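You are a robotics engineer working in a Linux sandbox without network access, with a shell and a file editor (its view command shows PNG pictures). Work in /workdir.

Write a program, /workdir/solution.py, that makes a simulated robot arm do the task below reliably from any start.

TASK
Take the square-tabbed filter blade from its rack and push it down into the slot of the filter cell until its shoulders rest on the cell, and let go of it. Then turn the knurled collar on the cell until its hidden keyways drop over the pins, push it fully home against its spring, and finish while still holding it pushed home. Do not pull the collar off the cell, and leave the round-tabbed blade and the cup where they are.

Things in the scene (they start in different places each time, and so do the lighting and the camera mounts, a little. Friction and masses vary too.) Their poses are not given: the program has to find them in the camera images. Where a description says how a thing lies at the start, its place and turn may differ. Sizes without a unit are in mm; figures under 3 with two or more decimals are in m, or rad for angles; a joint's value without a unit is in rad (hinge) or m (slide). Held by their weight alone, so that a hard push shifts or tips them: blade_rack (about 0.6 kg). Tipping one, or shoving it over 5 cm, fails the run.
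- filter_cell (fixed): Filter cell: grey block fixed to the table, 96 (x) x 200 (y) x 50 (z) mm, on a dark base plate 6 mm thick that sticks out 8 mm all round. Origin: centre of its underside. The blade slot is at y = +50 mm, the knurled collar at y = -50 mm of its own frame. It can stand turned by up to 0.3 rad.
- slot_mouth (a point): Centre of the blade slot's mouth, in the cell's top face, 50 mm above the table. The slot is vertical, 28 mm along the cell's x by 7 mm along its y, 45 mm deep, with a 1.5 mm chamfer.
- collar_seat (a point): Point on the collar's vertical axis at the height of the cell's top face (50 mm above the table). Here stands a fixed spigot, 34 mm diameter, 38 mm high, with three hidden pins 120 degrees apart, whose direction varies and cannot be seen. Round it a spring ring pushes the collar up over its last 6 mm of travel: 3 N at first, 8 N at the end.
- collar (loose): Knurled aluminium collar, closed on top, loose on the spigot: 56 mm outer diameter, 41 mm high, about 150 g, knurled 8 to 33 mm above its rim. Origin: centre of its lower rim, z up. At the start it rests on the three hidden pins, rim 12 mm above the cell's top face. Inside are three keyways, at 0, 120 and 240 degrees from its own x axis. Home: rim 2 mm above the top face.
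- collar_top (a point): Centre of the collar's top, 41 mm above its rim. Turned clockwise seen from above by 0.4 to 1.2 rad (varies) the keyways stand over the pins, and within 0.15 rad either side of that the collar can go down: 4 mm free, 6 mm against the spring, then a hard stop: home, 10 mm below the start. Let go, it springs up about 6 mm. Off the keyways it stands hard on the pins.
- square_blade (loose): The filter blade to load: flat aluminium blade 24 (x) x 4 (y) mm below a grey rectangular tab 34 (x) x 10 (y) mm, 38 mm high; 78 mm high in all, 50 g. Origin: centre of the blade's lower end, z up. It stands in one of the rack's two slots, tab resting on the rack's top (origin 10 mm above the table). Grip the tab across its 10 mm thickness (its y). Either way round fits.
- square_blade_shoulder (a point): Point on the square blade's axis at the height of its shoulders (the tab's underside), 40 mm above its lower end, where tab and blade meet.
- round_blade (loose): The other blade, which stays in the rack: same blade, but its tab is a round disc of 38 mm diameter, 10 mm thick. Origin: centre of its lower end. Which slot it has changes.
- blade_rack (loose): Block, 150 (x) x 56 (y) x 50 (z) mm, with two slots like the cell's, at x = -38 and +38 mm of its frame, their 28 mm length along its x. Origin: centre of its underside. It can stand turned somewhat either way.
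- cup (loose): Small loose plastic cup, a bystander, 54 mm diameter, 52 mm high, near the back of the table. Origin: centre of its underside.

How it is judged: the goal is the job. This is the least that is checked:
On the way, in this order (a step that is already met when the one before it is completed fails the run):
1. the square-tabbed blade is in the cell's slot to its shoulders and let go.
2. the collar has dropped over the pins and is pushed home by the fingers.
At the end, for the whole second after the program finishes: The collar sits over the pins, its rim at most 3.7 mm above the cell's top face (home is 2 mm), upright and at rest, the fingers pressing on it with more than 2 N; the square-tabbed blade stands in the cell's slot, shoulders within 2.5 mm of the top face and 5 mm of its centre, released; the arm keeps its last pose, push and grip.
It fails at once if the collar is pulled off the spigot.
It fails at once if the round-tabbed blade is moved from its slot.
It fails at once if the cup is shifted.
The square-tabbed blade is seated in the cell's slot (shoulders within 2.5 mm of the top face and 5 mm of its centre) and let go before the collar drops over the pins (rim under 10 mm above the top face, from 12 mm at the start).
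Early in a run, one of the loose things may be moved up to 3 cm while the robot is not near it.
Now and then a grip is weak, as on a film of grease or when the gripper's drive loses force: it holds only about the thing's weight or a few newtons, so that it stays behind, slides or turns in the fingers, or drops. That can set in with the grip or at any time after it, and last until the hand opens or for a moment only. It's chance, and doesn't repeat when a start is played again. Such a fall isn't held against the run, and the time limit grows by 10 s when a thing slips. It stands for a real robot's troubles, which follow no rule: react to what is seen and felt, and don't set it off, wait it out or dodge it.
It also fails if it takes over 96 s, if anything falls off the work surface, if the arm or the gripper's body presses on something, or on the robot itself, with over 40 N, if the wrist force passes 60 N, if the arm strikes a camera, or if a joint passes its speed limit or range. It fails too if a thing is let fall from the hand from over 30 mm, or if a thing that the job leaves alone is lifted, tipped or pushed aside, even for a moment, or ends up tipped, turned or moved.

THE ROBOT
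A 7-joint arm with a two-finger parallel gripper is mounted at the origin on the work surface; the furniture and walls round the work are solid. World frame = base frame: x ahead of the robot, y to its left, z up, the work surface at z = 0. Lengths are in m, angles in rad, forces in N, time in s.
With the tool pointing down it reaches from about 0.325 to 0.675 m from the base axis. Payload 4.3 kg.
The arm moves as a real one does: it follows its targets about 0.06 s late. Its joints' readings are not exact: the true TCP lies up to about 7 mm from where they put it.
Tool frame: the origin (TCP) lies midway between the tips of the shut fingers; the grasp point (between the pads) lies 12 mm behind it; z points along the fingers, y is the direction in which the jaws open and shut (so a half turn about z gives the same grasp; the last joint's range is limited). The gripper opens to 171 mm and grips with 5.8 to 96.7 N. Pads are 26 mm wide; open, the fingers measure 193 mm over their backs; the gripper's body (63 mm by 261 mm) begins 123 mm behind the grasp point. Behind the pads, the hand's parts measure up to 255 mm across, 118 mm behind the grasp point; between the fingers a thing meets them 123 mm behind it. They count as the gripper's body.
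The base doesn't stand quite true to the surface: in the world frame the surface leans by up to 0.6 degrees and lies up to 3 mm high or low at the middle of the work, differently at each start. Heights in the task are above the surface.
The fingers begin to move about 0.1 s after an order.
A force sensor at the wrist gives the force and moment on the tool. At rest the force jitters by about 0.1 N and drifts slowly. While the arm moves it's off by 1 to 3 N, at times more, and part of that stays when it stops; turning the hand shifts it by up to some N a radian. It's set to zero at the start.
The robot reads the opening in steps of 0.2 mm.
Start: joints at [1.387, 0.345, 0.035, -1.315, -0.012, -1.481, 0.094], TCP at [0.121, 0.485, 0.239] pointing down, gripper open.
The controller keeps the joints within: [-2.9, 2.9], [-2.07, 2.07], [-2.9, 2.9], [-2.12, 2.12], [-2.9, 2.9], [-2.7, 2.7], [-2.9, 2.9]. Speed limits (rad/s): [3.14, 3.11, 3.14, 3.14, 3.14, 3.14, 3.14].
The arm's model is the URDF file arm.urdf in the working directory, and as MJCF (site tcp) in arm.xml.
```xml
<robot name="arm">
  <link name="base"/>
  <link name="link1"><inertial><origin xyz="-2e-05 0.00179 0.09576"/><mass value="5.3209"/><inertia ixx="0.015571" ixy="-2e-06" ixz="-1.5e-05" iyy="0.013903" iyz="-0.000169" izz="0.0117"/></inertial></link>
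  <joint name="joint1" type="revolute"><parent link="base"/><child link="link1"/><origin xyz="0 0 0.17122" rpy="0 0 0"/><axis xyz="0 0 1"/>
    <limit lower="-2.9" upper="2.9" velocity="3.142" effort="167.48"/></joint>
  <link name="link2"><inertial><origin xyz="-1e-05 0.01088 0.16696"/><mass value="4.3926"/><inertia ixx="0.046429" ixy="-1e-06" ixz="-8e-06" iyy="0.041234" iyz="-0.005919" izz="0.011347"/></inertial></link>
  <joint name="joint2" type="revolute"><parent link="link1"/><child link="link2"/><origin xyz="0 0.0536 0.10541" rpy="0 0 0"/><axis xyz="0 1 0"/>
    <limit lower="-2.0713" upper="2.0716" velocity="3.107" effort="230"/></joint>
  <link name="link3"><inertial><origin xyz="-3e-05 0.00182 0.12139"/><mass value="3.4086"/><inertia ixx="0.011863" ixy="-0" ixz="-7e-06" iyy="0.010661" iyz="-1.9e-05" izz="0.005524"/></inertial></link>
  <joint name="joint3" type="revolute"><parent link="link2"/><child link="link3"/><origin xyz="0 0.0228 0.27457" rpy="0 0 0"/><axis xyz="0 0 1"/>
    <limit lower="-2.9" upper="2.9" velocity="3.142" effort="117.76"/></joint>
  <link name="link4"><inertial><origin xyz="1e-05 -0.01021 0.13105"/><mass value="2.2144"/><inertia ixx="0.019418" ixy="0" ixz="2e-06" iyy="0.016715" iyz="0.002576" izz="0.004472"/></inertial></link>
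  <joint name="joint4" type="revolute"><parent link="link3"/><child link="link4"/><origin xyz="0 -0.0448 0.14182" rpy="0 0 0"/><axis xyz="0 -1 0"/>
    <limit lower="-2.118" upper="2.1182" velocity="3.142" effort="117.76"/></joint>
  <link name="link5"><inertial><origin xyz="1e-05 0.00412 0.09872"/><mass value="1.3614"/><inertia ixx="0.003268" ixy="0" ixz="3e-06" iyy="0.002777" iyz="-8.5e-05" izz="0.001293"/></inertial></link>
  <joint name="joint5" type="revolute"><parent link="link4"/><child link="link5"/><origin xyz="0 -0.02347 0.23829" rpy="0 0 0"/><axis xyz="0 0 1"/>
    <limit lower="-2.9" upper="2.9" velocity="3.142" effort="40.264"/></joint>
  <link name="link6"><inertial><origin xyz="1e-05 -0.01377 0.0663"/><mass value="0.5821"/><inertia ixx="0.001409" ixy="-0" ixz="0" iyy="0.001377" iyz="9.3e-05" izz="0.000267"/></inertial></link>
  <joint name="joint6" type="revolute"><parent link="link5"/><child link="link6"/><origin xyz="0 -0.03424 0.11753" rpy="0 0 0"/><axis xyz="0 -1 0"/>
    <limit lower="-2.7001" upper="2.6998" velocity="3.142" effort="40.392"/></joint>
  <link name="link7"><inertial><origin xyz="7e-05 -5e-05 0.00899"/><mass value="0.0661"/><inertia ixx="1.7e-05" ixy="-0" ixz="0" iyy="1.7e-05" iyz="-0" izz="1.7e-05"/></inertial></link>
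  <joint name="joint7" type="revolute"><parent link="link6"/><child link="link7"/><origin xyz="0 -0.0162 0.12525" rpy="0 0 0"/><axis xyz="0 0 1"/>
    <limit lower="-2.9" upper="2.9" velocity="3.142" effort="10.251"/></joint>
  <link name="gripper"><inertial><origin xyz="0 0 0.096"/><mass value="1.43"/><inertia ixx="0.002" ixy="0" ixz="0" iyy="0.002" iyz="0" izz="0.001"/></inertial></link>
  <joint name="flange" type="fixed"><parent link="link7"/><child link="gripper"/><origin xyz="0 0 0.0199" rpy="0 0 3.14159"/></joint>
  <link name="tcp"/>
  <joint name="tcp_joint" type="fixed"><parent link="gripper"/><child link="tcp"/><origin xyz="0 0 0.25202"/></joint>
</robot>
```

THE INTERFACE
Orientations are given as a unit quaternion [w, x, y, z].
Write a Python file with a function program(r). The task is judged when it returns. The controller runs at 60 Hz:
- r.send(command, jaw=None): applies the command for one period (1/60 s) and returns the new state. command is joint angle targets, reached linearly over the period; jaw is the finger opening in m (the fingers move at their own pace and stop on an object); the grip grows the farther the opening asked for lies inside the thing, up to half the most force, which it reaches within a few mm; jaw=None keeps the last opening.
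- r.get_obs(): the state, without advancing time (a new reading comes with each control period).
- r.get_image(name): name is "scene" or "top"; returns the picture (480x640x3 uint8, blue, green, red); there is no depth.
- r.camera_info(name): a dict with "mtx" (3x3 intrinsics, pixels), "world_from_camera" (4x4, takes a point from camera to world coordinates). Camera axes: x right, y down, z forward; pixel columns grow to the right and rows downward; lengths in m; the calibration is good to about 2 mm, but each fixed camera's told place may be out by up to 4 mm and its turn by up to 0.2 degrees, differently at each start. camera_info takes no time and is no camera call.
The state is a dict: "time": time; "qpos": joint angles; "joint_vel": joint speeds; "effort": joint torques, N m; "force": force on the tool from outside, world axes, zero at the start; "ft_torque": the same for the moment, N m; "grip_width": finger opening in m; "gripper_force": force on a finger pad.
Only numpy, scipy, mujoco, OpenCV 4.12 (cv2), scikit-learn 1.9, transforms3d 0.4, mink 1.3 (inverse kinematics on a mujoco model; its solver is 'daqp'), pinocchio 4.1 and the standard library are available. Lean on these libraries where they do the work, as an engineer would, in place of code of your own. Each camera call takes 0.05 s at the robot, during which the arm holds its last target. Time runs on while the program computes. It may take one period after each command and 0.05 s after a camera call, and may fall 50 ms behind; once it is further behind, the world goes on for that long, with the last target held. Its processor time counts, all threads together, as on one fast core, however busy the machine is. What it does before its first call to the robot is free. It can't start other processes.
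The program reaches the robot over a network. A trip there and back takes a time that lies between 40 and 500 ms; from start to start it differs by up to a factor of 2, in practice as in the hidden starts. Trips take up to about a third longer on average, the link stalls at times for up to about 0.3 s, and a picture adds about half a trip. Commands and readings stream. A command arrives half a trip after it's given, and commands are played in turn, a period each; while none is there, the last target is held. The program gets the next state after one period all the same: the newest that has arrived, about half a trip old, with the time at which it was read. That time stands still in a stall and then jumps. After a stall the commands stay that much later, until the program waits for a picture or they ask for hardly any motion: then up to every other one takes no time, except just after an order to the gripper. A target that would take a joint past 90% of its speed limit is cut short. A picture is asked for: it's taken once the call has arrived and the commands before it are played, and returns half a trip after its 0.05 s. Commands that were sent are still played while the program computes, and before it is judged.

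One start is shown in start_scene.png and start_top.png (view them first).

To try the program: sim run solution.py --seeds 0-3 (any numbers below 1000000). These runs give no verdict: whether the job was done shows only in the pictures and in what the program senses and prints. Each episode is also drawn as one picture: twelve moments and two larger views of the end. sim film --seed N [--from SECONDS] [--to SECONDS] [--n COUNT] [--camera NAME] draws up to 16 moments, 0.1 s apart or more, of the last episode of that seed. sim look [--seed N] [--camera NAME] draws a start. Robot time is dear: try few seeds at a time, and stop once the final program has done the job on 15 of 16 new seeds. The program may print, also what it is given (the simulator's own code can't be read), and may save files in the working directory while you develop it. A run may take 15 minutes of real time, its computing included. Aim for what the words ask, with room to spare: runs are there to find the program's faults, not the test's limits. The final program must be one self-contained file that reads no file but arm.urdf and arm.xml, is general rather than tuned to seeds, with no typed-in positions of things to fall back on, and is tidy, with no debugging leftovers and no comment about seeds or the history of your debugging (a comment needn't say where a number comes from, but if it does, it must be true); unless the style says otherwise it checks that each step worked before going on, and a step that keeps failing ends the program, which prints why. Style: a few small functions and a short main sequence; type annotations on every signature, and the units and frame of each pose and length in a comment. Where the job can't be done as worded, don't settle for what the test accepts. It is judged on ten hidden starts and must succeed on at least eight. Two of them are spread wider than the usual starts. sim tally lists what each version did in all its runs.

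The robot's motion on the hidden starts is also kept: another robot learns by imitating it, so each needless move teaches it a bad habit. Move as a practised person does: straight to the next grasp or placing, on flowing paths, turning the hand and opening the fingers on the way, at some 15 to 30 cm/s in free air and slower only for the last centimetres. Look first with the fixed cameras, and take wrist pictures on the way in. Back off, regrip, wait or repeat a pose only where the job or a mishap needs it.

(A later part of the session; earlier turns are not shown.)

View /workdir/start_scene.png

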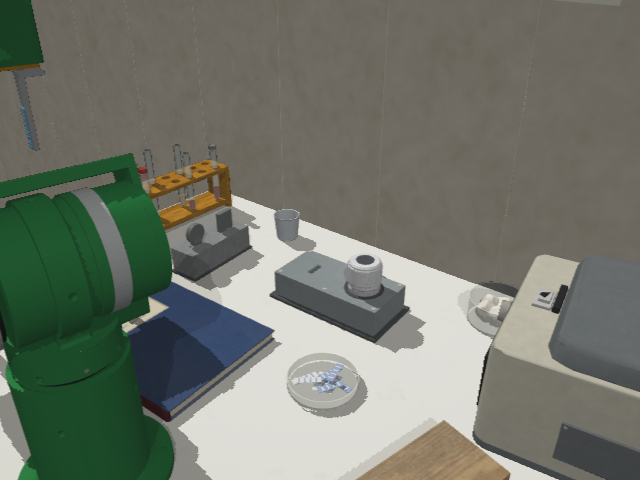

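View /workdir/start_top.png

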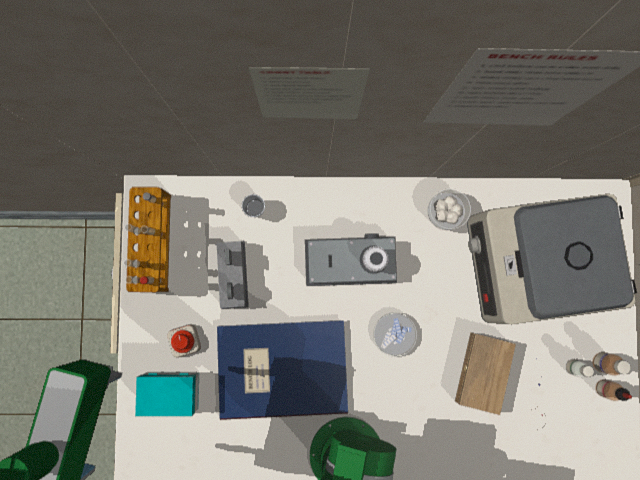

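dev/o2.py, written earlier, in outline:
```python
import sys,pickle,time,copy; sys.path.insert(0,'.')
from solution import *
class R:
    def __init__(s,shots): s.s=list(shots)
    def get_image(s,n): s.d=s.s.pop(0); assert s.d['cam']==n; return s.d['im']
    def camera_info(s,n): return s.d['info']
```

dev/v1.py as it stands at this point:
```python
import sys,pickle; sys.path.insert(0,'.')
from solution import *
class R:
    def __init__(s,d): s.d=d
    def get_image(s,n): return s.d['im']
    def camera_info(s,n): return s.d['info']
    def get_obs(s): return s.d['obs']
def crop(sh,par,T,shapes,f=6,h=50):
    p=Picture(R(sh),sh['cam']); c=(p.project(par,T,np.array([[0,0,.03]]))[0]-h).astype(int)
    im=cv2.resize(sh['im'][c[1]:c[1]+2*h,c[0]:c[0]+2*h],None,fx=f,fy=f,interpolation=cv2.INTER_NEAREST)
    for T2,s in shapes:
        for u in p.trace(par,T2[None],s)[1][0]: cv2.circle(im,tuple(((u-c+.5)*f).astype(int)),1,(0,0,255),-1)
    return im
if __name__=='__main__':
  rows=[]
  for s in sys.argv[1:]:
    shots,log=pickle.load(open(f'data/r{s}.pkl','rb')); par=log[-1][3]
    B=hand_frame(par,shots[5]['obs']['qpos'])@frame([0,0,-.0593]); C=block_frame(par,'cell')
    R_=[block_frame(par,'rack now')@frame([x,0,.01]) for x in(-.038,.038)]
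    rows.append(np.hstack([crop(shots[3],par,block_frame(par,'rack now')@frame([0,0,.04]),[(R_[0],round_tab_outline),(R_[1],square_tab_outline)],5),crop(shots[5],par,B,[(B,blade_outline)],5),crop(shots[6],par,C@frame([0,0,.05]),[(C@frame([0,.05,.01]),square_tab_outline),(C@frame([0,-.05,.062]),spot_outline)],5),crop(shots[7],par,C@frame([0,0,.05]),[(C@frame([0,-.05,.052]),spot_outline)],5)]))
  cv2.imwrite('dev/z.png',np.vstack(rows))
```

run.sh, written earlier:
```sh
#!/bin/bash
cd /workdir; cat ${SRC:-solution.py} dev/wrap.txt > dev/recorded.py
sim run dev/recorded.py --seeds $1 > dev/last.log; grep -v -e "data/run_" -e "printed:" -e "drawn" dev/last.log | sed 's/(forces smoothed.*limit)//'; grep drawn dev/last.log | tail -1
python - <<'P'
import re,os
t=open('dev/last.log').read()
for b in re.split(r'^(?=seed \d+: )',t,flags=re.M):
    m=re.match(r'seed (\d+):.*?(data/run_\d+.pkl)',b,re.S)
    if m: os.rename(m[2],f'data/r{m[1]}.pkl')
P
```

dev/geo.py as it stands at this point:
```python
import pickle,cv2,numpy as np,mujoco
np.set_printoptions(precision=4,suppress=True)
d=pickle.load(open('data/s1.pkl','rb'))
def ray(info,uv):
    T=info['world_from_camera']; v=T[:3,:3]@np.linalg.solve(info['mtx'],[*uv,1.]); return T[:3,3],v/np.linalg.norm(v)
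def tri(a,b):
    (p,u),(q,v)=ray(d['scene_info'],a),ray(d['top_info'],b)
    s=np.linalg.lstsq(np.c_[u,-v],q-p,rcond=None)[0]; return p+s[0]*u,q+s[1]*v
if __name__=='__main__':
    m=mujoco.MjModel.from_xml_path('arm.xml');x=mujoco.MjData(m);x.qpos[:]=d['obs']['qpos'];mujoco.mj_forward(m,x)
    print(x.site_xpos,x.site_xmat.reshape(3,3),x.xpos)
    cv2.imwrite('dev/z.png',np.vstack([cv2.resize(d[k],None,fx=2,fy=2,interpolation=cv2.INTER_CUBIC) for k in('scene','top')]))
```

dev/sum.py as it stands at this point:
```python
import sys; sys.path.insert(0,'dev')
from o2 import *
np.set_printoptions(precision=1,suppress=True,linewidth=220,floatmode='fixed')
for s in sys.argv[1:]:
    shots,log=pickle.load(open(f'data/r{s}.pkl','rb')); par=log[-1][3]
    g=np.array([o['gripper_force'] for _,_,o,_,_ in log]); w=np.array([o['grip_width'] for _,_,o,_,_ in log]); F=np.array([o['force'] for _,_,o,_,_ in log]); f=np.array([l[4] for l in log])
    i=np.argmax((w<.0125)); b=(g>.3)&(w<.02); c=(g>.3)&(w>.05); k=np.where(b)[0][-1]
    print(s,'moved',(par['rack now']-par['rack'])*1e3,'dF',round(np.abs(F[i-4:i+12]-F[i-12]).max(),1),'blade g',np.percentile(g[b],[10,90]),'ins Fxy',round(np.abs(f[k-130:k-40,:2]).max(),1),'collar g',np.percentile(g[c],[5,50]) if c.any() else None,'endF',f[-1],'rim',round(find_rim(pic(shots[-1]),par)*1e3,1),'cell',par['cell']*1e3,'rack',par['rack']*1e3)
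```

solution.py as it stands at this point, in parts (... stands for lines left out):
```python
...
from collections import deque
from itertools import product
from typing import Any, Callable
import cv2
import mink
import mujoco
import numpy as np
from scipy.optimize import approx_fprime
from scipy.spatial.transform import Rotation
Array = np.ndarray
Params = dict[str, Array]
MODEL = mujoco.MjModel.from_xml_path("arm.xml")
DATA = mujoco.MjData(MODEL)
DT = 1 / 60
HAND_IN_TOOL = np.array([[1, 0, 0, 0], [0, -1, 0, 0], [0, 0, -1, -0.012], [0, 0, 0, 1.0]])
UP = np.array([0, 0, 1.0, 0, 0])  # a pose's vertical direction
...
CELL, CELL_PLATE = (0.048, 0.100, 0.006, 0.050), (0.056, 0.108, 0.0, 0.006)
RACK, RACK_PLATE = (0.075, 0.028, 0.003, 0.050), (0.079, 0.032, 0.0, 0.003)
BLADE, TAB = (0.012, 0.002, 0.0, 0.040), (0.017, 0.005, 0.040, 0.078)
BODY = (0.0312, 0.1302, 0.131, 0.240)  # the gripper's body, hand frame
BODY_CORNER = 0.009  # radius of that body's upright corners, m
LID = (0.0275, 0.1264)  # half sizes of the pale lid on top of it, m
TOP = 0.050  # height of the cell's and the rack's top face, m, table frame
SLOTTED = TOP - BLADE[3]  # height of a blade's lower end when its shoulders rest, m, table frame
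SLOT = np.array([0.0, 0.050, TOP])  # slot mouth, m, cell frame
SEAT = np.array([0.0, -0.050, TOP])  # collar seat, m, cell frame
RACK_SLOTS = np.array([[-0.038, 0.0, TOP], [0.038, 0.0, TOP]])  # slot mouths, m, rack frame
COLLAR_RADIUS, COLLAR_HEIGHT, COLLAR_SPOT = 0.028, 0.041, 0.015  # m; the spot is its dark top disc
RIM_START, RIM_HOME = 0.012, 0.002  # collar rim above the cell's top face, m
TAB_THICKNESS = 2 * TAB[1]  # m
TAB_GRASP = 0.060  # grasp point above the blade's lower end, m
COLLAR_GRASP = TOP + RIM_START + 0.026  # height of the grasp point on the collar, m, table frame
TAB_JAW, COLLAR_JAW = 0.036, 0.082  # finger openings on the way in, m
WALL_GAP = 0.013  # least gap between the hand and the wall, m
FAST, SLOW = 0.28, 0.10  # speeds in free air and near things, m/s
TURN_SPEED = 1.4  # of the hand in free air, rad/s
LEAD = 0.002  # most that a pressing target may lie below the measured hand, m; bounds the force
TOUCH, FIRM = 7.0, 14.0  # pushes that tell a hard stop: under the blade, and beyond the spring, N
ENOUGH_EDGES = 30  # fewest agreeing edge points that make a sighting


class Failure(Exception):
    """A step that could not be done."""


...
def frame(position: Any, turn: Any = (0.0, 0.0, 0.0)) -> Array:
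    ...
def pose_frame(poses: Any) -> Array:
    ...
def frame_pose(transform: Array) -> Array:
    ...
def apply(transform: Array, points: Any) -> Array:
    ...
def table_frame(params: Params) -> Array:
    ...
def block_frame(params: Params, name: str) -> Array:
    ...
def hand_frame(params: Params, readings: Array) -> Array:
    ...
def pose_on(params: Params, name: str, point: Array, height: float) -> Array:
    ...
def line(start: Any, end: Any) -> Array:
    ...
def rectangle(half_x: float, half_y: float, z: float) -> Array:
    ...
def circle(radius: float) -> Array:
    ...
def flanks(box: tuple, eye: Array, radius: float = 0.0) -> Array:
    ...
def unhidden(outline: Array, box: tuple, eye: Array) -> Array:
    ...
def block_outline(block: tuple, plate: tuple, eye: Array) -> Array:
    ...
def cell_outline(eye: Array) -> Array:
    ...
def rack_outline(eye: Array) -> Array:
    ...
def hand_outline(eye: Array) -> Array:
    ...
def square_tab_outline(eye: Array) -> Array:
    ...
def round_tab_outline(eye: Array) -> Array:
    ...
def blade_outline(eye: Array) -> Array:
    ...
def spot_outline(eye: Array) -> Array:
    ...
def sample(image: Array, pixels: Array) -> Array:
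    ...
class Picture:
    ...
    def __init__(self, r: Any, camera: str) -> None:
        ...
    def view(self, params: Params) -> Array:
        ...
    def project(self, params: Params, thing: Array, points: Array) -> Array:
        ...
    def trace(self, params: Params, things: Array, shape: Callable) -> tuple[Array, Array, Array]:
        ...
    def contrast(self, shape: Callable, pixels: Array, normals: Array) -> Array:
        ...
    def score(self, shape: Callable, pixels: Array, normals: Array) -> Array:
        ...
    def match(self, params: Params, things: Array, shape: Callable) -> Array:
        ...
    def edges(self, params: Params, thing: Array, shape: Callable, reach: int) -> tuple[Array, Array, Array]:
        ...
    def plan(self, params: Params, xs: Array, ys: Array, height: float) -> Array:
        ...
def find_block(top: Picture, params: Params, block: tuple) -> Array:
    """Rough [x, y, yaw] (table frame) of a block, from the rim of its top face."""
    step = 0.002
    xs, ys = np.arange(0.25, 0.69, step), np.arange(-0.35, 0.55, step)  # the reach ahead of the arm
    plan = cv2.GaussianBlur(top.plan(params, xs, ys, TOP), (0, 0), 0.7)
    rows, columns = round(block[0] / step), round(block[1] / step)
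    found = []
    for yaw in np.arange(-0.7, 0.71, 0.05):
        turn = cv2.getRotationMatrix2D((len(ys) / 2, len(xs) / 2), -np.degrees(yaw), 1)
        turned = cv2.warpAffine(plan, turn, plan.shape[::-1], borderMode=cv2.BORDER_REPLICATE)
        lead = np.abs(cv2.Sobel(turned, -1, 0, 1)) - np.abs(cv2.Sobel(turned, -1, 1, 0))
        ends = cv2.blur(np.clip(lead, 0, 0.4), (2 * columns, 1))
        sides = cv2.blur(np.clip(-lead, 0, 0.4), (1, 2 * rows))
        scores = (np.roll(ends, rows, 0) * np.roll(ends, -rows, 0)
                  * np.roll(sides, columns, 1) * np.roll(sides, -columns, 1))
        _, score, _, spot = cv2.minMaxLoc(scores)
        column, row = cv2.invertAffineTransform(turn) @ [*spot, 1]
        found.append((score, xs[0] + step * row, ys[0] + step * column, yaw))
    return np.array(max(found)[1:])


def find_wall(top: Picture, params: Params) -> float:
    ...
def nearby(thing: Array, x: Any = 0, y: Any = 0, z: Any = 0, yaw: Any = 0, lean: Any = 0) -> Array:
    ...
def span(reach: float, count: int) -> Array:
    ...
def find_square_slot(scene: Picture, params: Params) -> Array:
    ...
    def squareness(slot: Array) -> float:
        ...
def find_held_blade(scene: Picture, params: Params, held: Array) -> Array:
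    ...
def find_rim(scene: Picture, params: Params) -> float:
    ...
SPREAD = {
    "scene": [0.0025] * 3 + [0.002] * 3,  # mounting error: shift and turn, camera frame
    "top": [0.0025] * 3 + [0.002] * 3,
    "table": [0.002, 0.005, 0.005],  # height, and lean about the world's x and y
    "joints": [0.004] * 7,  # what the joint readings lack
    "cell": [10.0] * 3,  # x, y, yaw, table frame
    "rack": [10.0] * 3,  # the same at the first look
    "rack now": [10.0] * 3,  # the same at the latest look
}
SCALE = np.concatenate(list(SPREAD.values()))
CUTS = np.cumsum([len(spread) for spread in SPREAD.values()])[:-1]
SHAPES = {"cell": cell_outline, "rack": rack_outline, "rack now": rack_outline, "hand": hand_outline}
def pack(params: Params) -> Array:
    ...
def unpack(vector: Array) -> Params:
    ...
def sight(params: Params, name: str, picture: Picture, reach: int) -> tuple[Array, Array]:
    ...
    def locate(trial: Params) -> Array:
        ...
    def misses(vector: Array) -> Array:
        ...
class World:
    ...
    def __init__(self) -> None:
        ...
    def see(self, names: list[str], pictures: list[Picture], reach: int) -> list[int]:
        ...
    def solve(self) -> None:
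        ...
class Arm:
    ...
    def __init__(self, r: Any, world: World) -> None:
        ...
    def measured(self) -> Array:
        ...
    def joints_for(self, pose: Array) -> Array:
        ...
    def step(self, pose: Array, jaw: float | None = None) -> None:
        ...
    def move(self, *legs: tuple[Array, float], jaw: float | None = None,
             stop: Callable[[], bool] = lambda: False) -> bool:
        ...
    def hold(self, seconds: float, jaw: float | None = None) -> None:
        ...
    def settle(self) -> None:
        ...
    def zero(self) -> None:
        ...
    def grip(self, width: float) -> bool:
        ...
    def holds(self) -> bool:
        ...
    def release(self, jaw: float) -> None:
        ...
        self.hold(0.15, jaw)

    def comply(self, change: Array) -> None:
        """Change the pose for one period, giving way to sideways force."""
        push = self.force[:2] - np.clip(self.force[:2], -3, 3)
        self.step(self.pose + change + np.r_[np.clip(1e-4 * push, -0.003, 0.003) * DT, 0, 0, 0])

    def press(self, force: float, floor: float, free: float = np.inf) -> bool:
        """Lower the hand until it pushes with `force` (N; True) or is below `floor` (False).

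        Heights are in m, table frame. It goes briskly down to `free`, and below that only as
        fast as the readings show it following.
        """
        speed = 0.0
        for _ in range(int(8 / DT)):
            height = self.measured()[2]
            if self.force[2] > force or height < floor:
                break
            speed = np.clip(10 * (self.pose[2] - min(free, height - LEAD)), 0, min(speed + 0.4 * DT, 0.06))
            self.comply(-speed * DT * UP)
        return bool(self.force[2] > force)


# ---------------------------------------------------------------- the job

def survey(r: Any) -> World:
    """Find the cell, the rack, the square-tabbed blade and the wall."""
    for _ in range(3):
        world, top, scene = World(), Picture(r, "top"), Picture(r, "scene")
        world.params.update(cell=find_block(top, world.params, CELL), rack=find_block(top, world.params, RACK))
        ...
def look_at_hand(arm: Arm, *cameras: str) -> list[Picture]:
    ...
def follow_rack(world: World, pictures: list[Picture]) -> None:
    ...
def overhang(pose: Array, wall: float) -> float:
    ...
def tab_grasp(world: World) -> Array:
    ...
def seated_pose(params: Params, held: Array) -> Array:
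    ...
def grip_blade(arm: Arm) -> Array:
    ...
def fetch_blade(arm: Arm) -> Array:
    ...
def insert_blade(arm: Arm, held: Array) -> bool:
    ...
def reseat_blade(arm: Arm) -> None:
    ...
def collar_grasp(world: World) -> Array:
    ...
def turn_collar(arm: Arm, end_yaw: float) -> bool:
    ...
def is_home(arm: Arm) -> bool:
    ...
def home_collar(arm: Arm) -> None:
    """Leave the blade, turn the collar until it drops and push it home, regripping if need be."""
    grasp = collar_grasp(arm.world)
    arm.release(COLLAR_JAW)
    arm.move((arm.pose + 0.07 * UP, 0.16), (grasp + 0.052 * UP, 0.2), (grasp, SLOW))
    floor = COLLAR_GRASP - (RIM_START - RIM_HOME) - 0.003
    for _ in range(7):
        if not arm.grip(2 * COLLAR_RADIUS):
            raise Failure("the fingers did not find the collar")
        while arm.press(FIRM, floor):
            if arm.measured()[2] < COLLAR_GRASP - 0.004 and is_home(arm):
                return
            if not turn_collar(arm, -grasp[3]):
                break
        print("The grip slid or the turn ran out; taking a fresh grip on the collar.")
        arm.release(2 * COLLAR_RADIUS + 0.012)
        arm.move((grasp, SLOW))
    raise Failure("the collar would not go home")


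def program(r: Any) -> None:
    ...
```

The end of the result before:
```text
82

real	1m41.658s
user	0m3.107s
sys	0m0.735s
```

```bash
cd /workdir; sed -i 's/np.arange(-0.7, 0.71, 0.05)/np.arange(-1.1, 1.11, 0.05)/' solution.py; cat > dev/scan.py <<'E'
import sys; sys.path.insert(0,'dev')
from o2 import *
d=pickle.load(open('data/s1.pkl','rb')); p=World().params; out=[]
for s in range(100,180):
    P=pic(dict(cam='top',im=cv2.imread(f'pics/look_{s}.png'),info=d['top_info'],obs=d['obs']))
    dx=.653-find_wall(P,p)
    out.append([s,*find_block(P,p,CELL)+[dx,0,0],*find_block(P,p,RACK)+[dx,0,0]])
o=np.array(out); print(o.min(0),o.max(0)); print(np.sort(o[:,6]))
print(o[(np.abs(o[:,6])>.47)|(o[:,1]>.555)|(o[:,4]<.4)|(o[:,4]>.56)|(o[:,1]<.39)])
E
python dev/scan.py
```

```text
[ WARN:0@0.381] global loadsave.cpp:275 findDecoder imread_('pics/look_100.png'): can't open/read file: check file path/integrity
Traceback (most recent call last):
  File "/workdir/dev/scan.py", line 5, in <module>
    P=pic(dict(cam='top',im=cv2.imread(f'pics/look_{s}.png'),info=d['top_info'],obs=d['obs']))
  File "/workdir/dev/o2.py", line 9, in <lambda>
    pic=lambda sh:Picture(R([sh]),sh['cam'])
                  ~~~~~~~^^^^^^^^^^^^^^^^^^^
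  File "/workdir/solution.py", line 222, in __init__
    self.colour = r.get_image(camera).astype(np.float32)
                  ^^^^^^^^^^^^^^^^^^^^^^^^^^
AttributeError: 'NoneType' object has no attribute 'astype'
```

```bash
cd /workdir; ls pics | grep look | sort -V | tr '\n' ' '; sim look --seed 100 --camera top
```

```text
look_1.png look_2.png look_3.png look_4.png look_5.png look_6.png look_7.png look_8.png look_9.png look_10.png look_11.png look_12.png look_13.png look_14.png look_15.png look_16.png look_17.png look_18.png look_19.png look_20.png look_21.png look_22.png look_23.png look_24.png look_25.png look_26.png look_27.png look_28.png look_29.png look_30.png look_31.png look_32.png look_33.png look_34.png look_35.png look_36.png look_37.png look_38.png look_39.png look_40.png look_41.png look_42.png look_43.png look_44.png look_45.png look_46.png look_47.png look_48.png look_49.png look_50.png look_51.png look_52.png look_53.png look_54.png look_55.png look_56.png look_57.png look_58.png look_59.png look_60.png look_61.png look_62.png look_63.png look_64.png look_65.png look_66.png look_67.png look_68.png look_69.png look_70.png look_71.png look_72.png look_73.png look_74.png look_75.png look_76.png look_77.png look_78.png look_79.png look_80.png look_81.png look_82.png picture: /workdir/pics/look_83.png
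```

```bash
cd /workdir; sed -i 's/look_{s}/look_{s-97}/' dev/scan.py; python dev/scan.py
```

```text
[100.     0.43  -0.15  -0.3    0.41   0.14  -0.85] [179.     0.57   0.11   0.3    0.57   0.36   0.6 ]
[-0.85 -0.75 -0.6  -0.6  -0.6  -0.5  -0.45 -0.45 -0.45 -0.4  -0.35 -0.35 -0.35 -0.35 -0.35 -0.3  -0.3  -0.3  -0.3  -0.3  -0.3  -0.25 -0.25 -0.25 -0.25 -0.2  -0.2  -0.2  -0.2  -0.2  -0.2  -0.15 -0.15 -0.15 -0.15 -0.15
 -0.15 -0.15 -0.1  -0.1  -0.1  -0.1  -0.1  -0.1  -0.1  -0.05 -0.05 -0.05 -0.05  0.    0.    0.    0.    0.    0.05  0.05  0.1   0.1   0.1   0.1   0.1   0.1   0.1   0.1   0.1   0.1   0.15  0.15  0.2   0.2   0.25  0.25
  0.25  0.25  0.3   0.4   0.4   0.4   0.6   0.6 ]
[[100.     0.49  -0.02   0.     0.57   0.34  -0.1 ]
 [103.     0.47  -0.07   0.2    0.56   0.24  -0.75]
 [108.     0.44  -0.11  -0.15   0.41   0.17  -0.6 ]
 [120.     0.43  -0.11   0.1    0.48   0.24  -0.6 ]
 [131.     0.56  -0.02  -0.25   0.44   0.2   -0.2 ]
 [133.     0.57   0.07   0.05   0.43   0.22   0.25]
 [137.     0.57  -0.03   0.05   0.46   0.18  -0.3 ]
 [139.     0.56  -0.01  -0.3    0.54   0.22  -0.6 ]
 [141.     0.51   0.03  -0.2    0.45   0.25  -0.5 ]
 [147.     0.57   0.11   0.05   0.46   0.33   0.6 ]
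 [151.     0.54   0.04   0.1    0.52   0.28   0.6 ]
 [155.     0.56  -0.04   0.05   0.48   0.17  -0.2 ]
 [160.     0.56   0.06   0.1    0.48   0.34   0.15]
 [170.     0.56  -0.03   0.25   0.44   0.2   -0.85]]
```

```bash
cd /workdir; cat > dev/scan2.py <<'E'
import sys,subprocess; sys.path.insert(0,'dev')
from o2 import *
d=pickle.load(open('data/s1.pkl','rb')); p=World().params
for s in map(int,sys.argv[1:]):
    f=subprocess.run(f'sim look --seed {s} --camera top',shell=True,capture_output=True,text=True).stdout.split()[-1]
    P=pic(dict(cam='top',im=cv2.imread(f),info=d['top_info'],obs=d['obs']))
    dx=.653-find_wall(P,p)
    print(s,find_block(P,p,CELL)+[dx,0,0],find_block(P,p,RACK)+[dx,0,0])
E
python dev/scan2.py 100 101 102 103 104 138 139 140 146 147 148 150 151 152 169 170 171
python - <<'E'
s=open('solution.py').read()
def rep(a,b):
    global s
    assert s.count(a)==1,a
    s=s.replace(a,b)
def between(a,b,new):
    global s
    i=s.index(a); j=s.index(b,i); s=s[:i]+new+s[j:]
between('    def press(','# ---------------------------------------------------------------- the job','''    def press(self, force: float, floor: float, free: float = np.inf, grip: float = 0.0) -> bool:
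        """Lower the hand until it pushes with `force` (N); whether it came to that.

        It gives up below `floor`, or when the pads press with less than `grip` (N). It goes briskly
        down to `free`, and below that only as fast as the readings show it following, but for a
        creep that breaks the joints' friction. Heights are in m, table frame.
        """
        speed = 0.0
        for _ in range(int(8 / DT)):
            height = self.measured()[2]
            if self.force[2] > force or height < floor or self.state["gripper_force"] < grip:
                break
            creep = CREEP if height - self.pose[2] < 2.5 * LEAD else 0.0
            speed = np.clip(10 * (self.pose[2] - min(free, height - LEAD)), creep, min(speed + 0.4 * DT, 0.06))
            self.comply(-speed * DT * UP)
        return bool(self.force[2] > force)


''')
rep('LEAD = 0.002  # most that a pressing target may lie below the measured hand, m; bounds the force','LEAD = 0.002  # how far a pressing target runs ahead of the measured hand, m; this bounds the push\nCREEP = 0.002  # least speed of a pressing target, m/s')
rep('ENOUGH_EDGES = 30','SOUND_GRIP = 20.0  # least pad force of a grip that is not failing, N\nENOUGH_EDGES = 30')
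between('    floor = COLLAR_GRASP','    raise Failure("the collar would not','''    floor = COLLAR_GRASP - (RIM_START - RIM_HOME) - 0.003
    for _ in range(8):
        if not arm.grip(2 * COLLAR_RADIUS):
            raise Failure("the fingers did not find the collar")
        turned_out = False
        while not turned_out and arm.press(FIRM, floor, grip=SOUND_GRIP):
            if arm.measured()[2] < COLLAR_GRASP - 0.004 and is_home(arm):
                return
            turned_out = not turn_collar(arm, -grasp[3])
        print("The turn ran out; winding back." if turned_out else "The grip on the collar gave way; regripping.")
        arm.release(2 * COLLAR_RADIUS + 0.012)
        arm.move((grasp if turned_out else np.r_[grasp[:3], arm.pose[3:]], SLOW))
''')
open('solution.py','w').write(s)
E
```

```text
100 [ 0.49 -0.06 -0.3 ] [ 0.42  0.35 -0.25]
101 [ 0.49 -0.02  0.  ] [ 0.57  0.34 -0.1 ]
102 [ 0.52 -0.07 -0.1 ] [0.5  0.21 0.25]
103 [ 0.47 -0.07  0.2 ] [ 0.56  0.24 -0.75]
104 [ 0.47 -0.   -0.25] [0.44 0.24 0.1 ]
138 [0.5  0.05 0.2 ] [ 0.51  0.26 -0.4 ]
139 [ 0.56 -0.01 -0.3 ] [ 0.54  0.22 -0.6 ]
140 [ 0.49 -0.02 -0.2 ] [ 0.51  0.35 -0.2 ]
146 [ 0.45  0.07 -0.1 ] [ 0.49  0.26 -0.2 ]
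147 [0.57 0.11 0.05] [0.46 0.33 0.6 ]
148 [ 0.44 -0.02  0.05] [0.45 0.31 0.1 ]
150 [ 0.51 -0.06 -0.15] [0.5  0.33 0.  ]
151 [0.54 0.04 0.1 ] [0.52 0.28 0.6 ]
152 [ 0.46 -0.07  0.  ] [ 0.54  0.2  -0.25]
169 [ 0.43 -0.05  0.1 ] [0.43 0.2  0.4 ]
170 [ 0.56 -0.03  0.25] [ 0.44  0.2  -0.85]
171 [ 0.44  0.03 -0.15] [0.51 0.31 0.4 ]
```

```bash
cd /workdir; dev/run.sh 15,17,101,103,139,147,151,170; python dev/sum.py 15 17 101 103 139 147 151 170
cat > dev/cls.py <<'E'
import sys; sys.path.insert(0,'dev')
from o2 import *
from v1 import crop
ims=[]
for s in sys.argv[1:]:
    shots,log=pickle.load(open(f'data/r{s}.pkl','rb')); w=survey(R(shots[:2])); p=w.params; o=[]
    for P in map(pic,shots[1::-1]):
      for slot in RACK_SLOTS:
        b=nearby(pose_frame(pose_on(p,"rack",slot,SLOTTED)),x=span(.002,5),y=span(.001,3)); o.append(P.match(p,b,square_tab_outline).max()-P.match(p,b,round_tab_outline).max())
    print(s,p['rack'],np.array(o),'lean',tab_grasp(w)[4].round(2))
    T=block_frame(p,'rack'); B=[T@frame([x,0,.01]) for x in (w.square_slot[0],-w.square_slot[0])]
    ims.append(np.vstack([crop(shots[k],p,T@frame([0,0,.03]),[(B[0],square_tab_outline),(B[1],round_tab_outline)],7,32) for k in(1,0)]))
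cv2.imwrite('dev/z.png',np.hstack(ims[:4]))
E
python dev/cls.py 147 151 16 170 3 20 103 139 101
```

View /workdir/dev/z.png

```text
seed 15: ran (26.02 s, 0.85 s of it while the program computed)
  peaks : {'wrist_N': 27.36, 'joint_speed': 0.54}
    The grip on the collar gave way; regripping.
    Done: the blade is seated and the collar is held home.
seed 17: ran (24.12 s, 1.07 s of it while the program computed)
  peaks : {'wrist_N': 27.11, 'joint_speed': 0.55}
    Done: the blade is seated and the collar is held home.
seed 101: ran (29.13 s, 1.17 s of it while the program computed)
  peaks : {'wrist_N': 25.45, 'joint_speed': 0.49}
    The blade slipped; feeling for it in the slot.
    The grip on the collar gave way; regripping.
    The grip on the collar gave way; regripping.
    Done: the blade is seated and the collar is held home.
seed 103: ran (39.79 s, 2.07 s of it while the program computed)
  peaks : {'wrist_N': 23.91, 'joint_speed': 0.89}
    The blade missed the slot; looking again.
    The blade missed the slot; looking again.
    The blade missed the slot; looking again.
    The grip on the collar gave way; regripping.
    The grip on the collar gave way; regripping.
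    The grip on the collar gave way; regripping.
    The grip on the collar gave way; regripping.
    Done: the blade is seated and the collar is held home.
seed 139: ran (29.57 s, 0.38 s of it while the program computed)
  peaks : {'wrist_N': 33.71, 'joint_speed': 0.53}
    The grip on the collar gave way; regripping.
    The grip on the collar gave way; regripping.
    Done: the blade is seated and the collar is held home.
seed 147: ran (25.73 s, 0.97 s of it while the program computed)
  peaks : {'wrist_N': 15.09, 'joint_speed': 0.18}
    The blade missed the slot; looking again.
    The blade missed the slot; looking again.
    The blade missed the slot; looking again.
    The blade missed the slot; looking again.
    Stopped: the blade would not enter the slot.
seed 151: ran (23.66 s, 0.55 s of it while the program computed)
  peaks : {'wrist_N': 23.78, 'joint_speed': 0.41}
    The grip on the collar gave way; regripping.
    The grip on the collar gave way; regripping.
    Done: the blade is seated and the collar is held home.
seed 170: ran (26.46 s, 0.5 s of it while the program computed)
  peaks : {'wrist_N': 27.16, 'joint_speed': 0.57}
    The grip on the collar gave way; regripping.
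    The turn ran out; winding back.
    Done: the blade is seated and the collar is held home.
8 run
seed 170 drawn, picture: /workdir/pics/film_47_170.png
15 moved [-0.0  0.0  0.7] dF 0.6 blade g [36.7 48.3] ins Fxy 0.6 collar g [48.3 48.3] endF [-4.3 -0.9 25.9] rim 2.5 cell [ 432.1  -93.5 -273.0] rack [410.6 305.3 198.7]
17 moved [ 0.1  0.1 -2.0] dF 0.8 blade g [36.7 48.3] ins Fxy 0.6 collar g [48.3 48.3] endF [-3.4 -0.6 22.4] rim 2.5 cell [515.5 -47.5 -80.6] rack [ 429.8  253.1 -270.1]
101 moved [ 0.0 -0.1  1.2] dF 2.1 blade g [ 9.7 48.3] ins Fxy 0.2 collar g [48.3 48.3] endF [-1.5 -1.4 24.1] rim 2.3 cell [477.8 -23.5  57.7] rack [550.3 342.6 -54.6]
103 moved [0.7 0.2 6.8] dF 0.5 blade g [36.7 48.4] ins Fxy 0.5 collar g [48.3 48.3] endF [-5.5  1.7 22.3] rim 2.3 cell [465.0 -81.7 218.3] rack [ 555.4  237.9 -747.0]
139 moved [ 0.9 -0.4 -1.6] dF 0.5 blade g [36.7 48.3] ins Fxy 0.5 collar g [31.3 48.3] endF [-7.5  2.3 19.3] rim 2.5 cell [ 553.6    5.2 -254.0] rack [ 524.7  232.5 -553.5]
147 moved [0.0 0.1 0.1] dF 0.7 blade g [48.3 48.3] ins Fxy 0.7 collar g None endF [-1.8  0.5 13.1] rim 12.5 cell [562.1  96.2  31.3] rack [456.5 317.5 592.9]
151 moved [-0.2 -0.1  1.0] dF 0.7 blade g [11.0 36.7] ins Fxy 0.4 collar g [18.7 48.3] endF [-3.8 -1.5 22.7] rim 2.3 cell [530.3  64.4 113.9] rack [511.0 298.9 599.6]
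170 moved [-0.1 -0.0 -0.1] dF 0.7 blade g [36.7 48.3] ins Fxy 0.5 collar g [48.3 48.3] endF [-4.9  2.6 22.9] rim 2.0 cell [558.1 -31.0 282.6] rack [ 429.5  192.6 -836.6]
147 [0.46 0.32 0.59] [ 0.02 -0.07  0.03  0.01] lean 0.0
151 [0.51 0.3  0.6 ] [-0.09 -0.03 -0.02 -0.03] lean 0.06
16 [0.5  0.22 0.46] [-0.1   0.02 -0.07 -0.1 ] lean 0.0
170 [ 0.43  0.19 -0.84] [ 0.09 -0.22  0.01 -0.05] lean 0.0
3 [0.47 0.25 0.36] [ 0.02 -0.13  0.08  0.  ] lean 0.0
20 [0.46 0.32 0.39] [-0.14 -0.02 -0.   -0.03] lean 0.0
103 [ 0.56  0.24 -0.75] [-0.13  0.08 -0.01  0.15] lean 0.46
139 [ 0.53  0.23 -0.55] [ 0.1  -0.21  0.04 -0.05] lean 0.0
101 [ 0.55  0.34 -0.05] [-0.19  0.14 -0.03 -0.  ] lean 0.0
```

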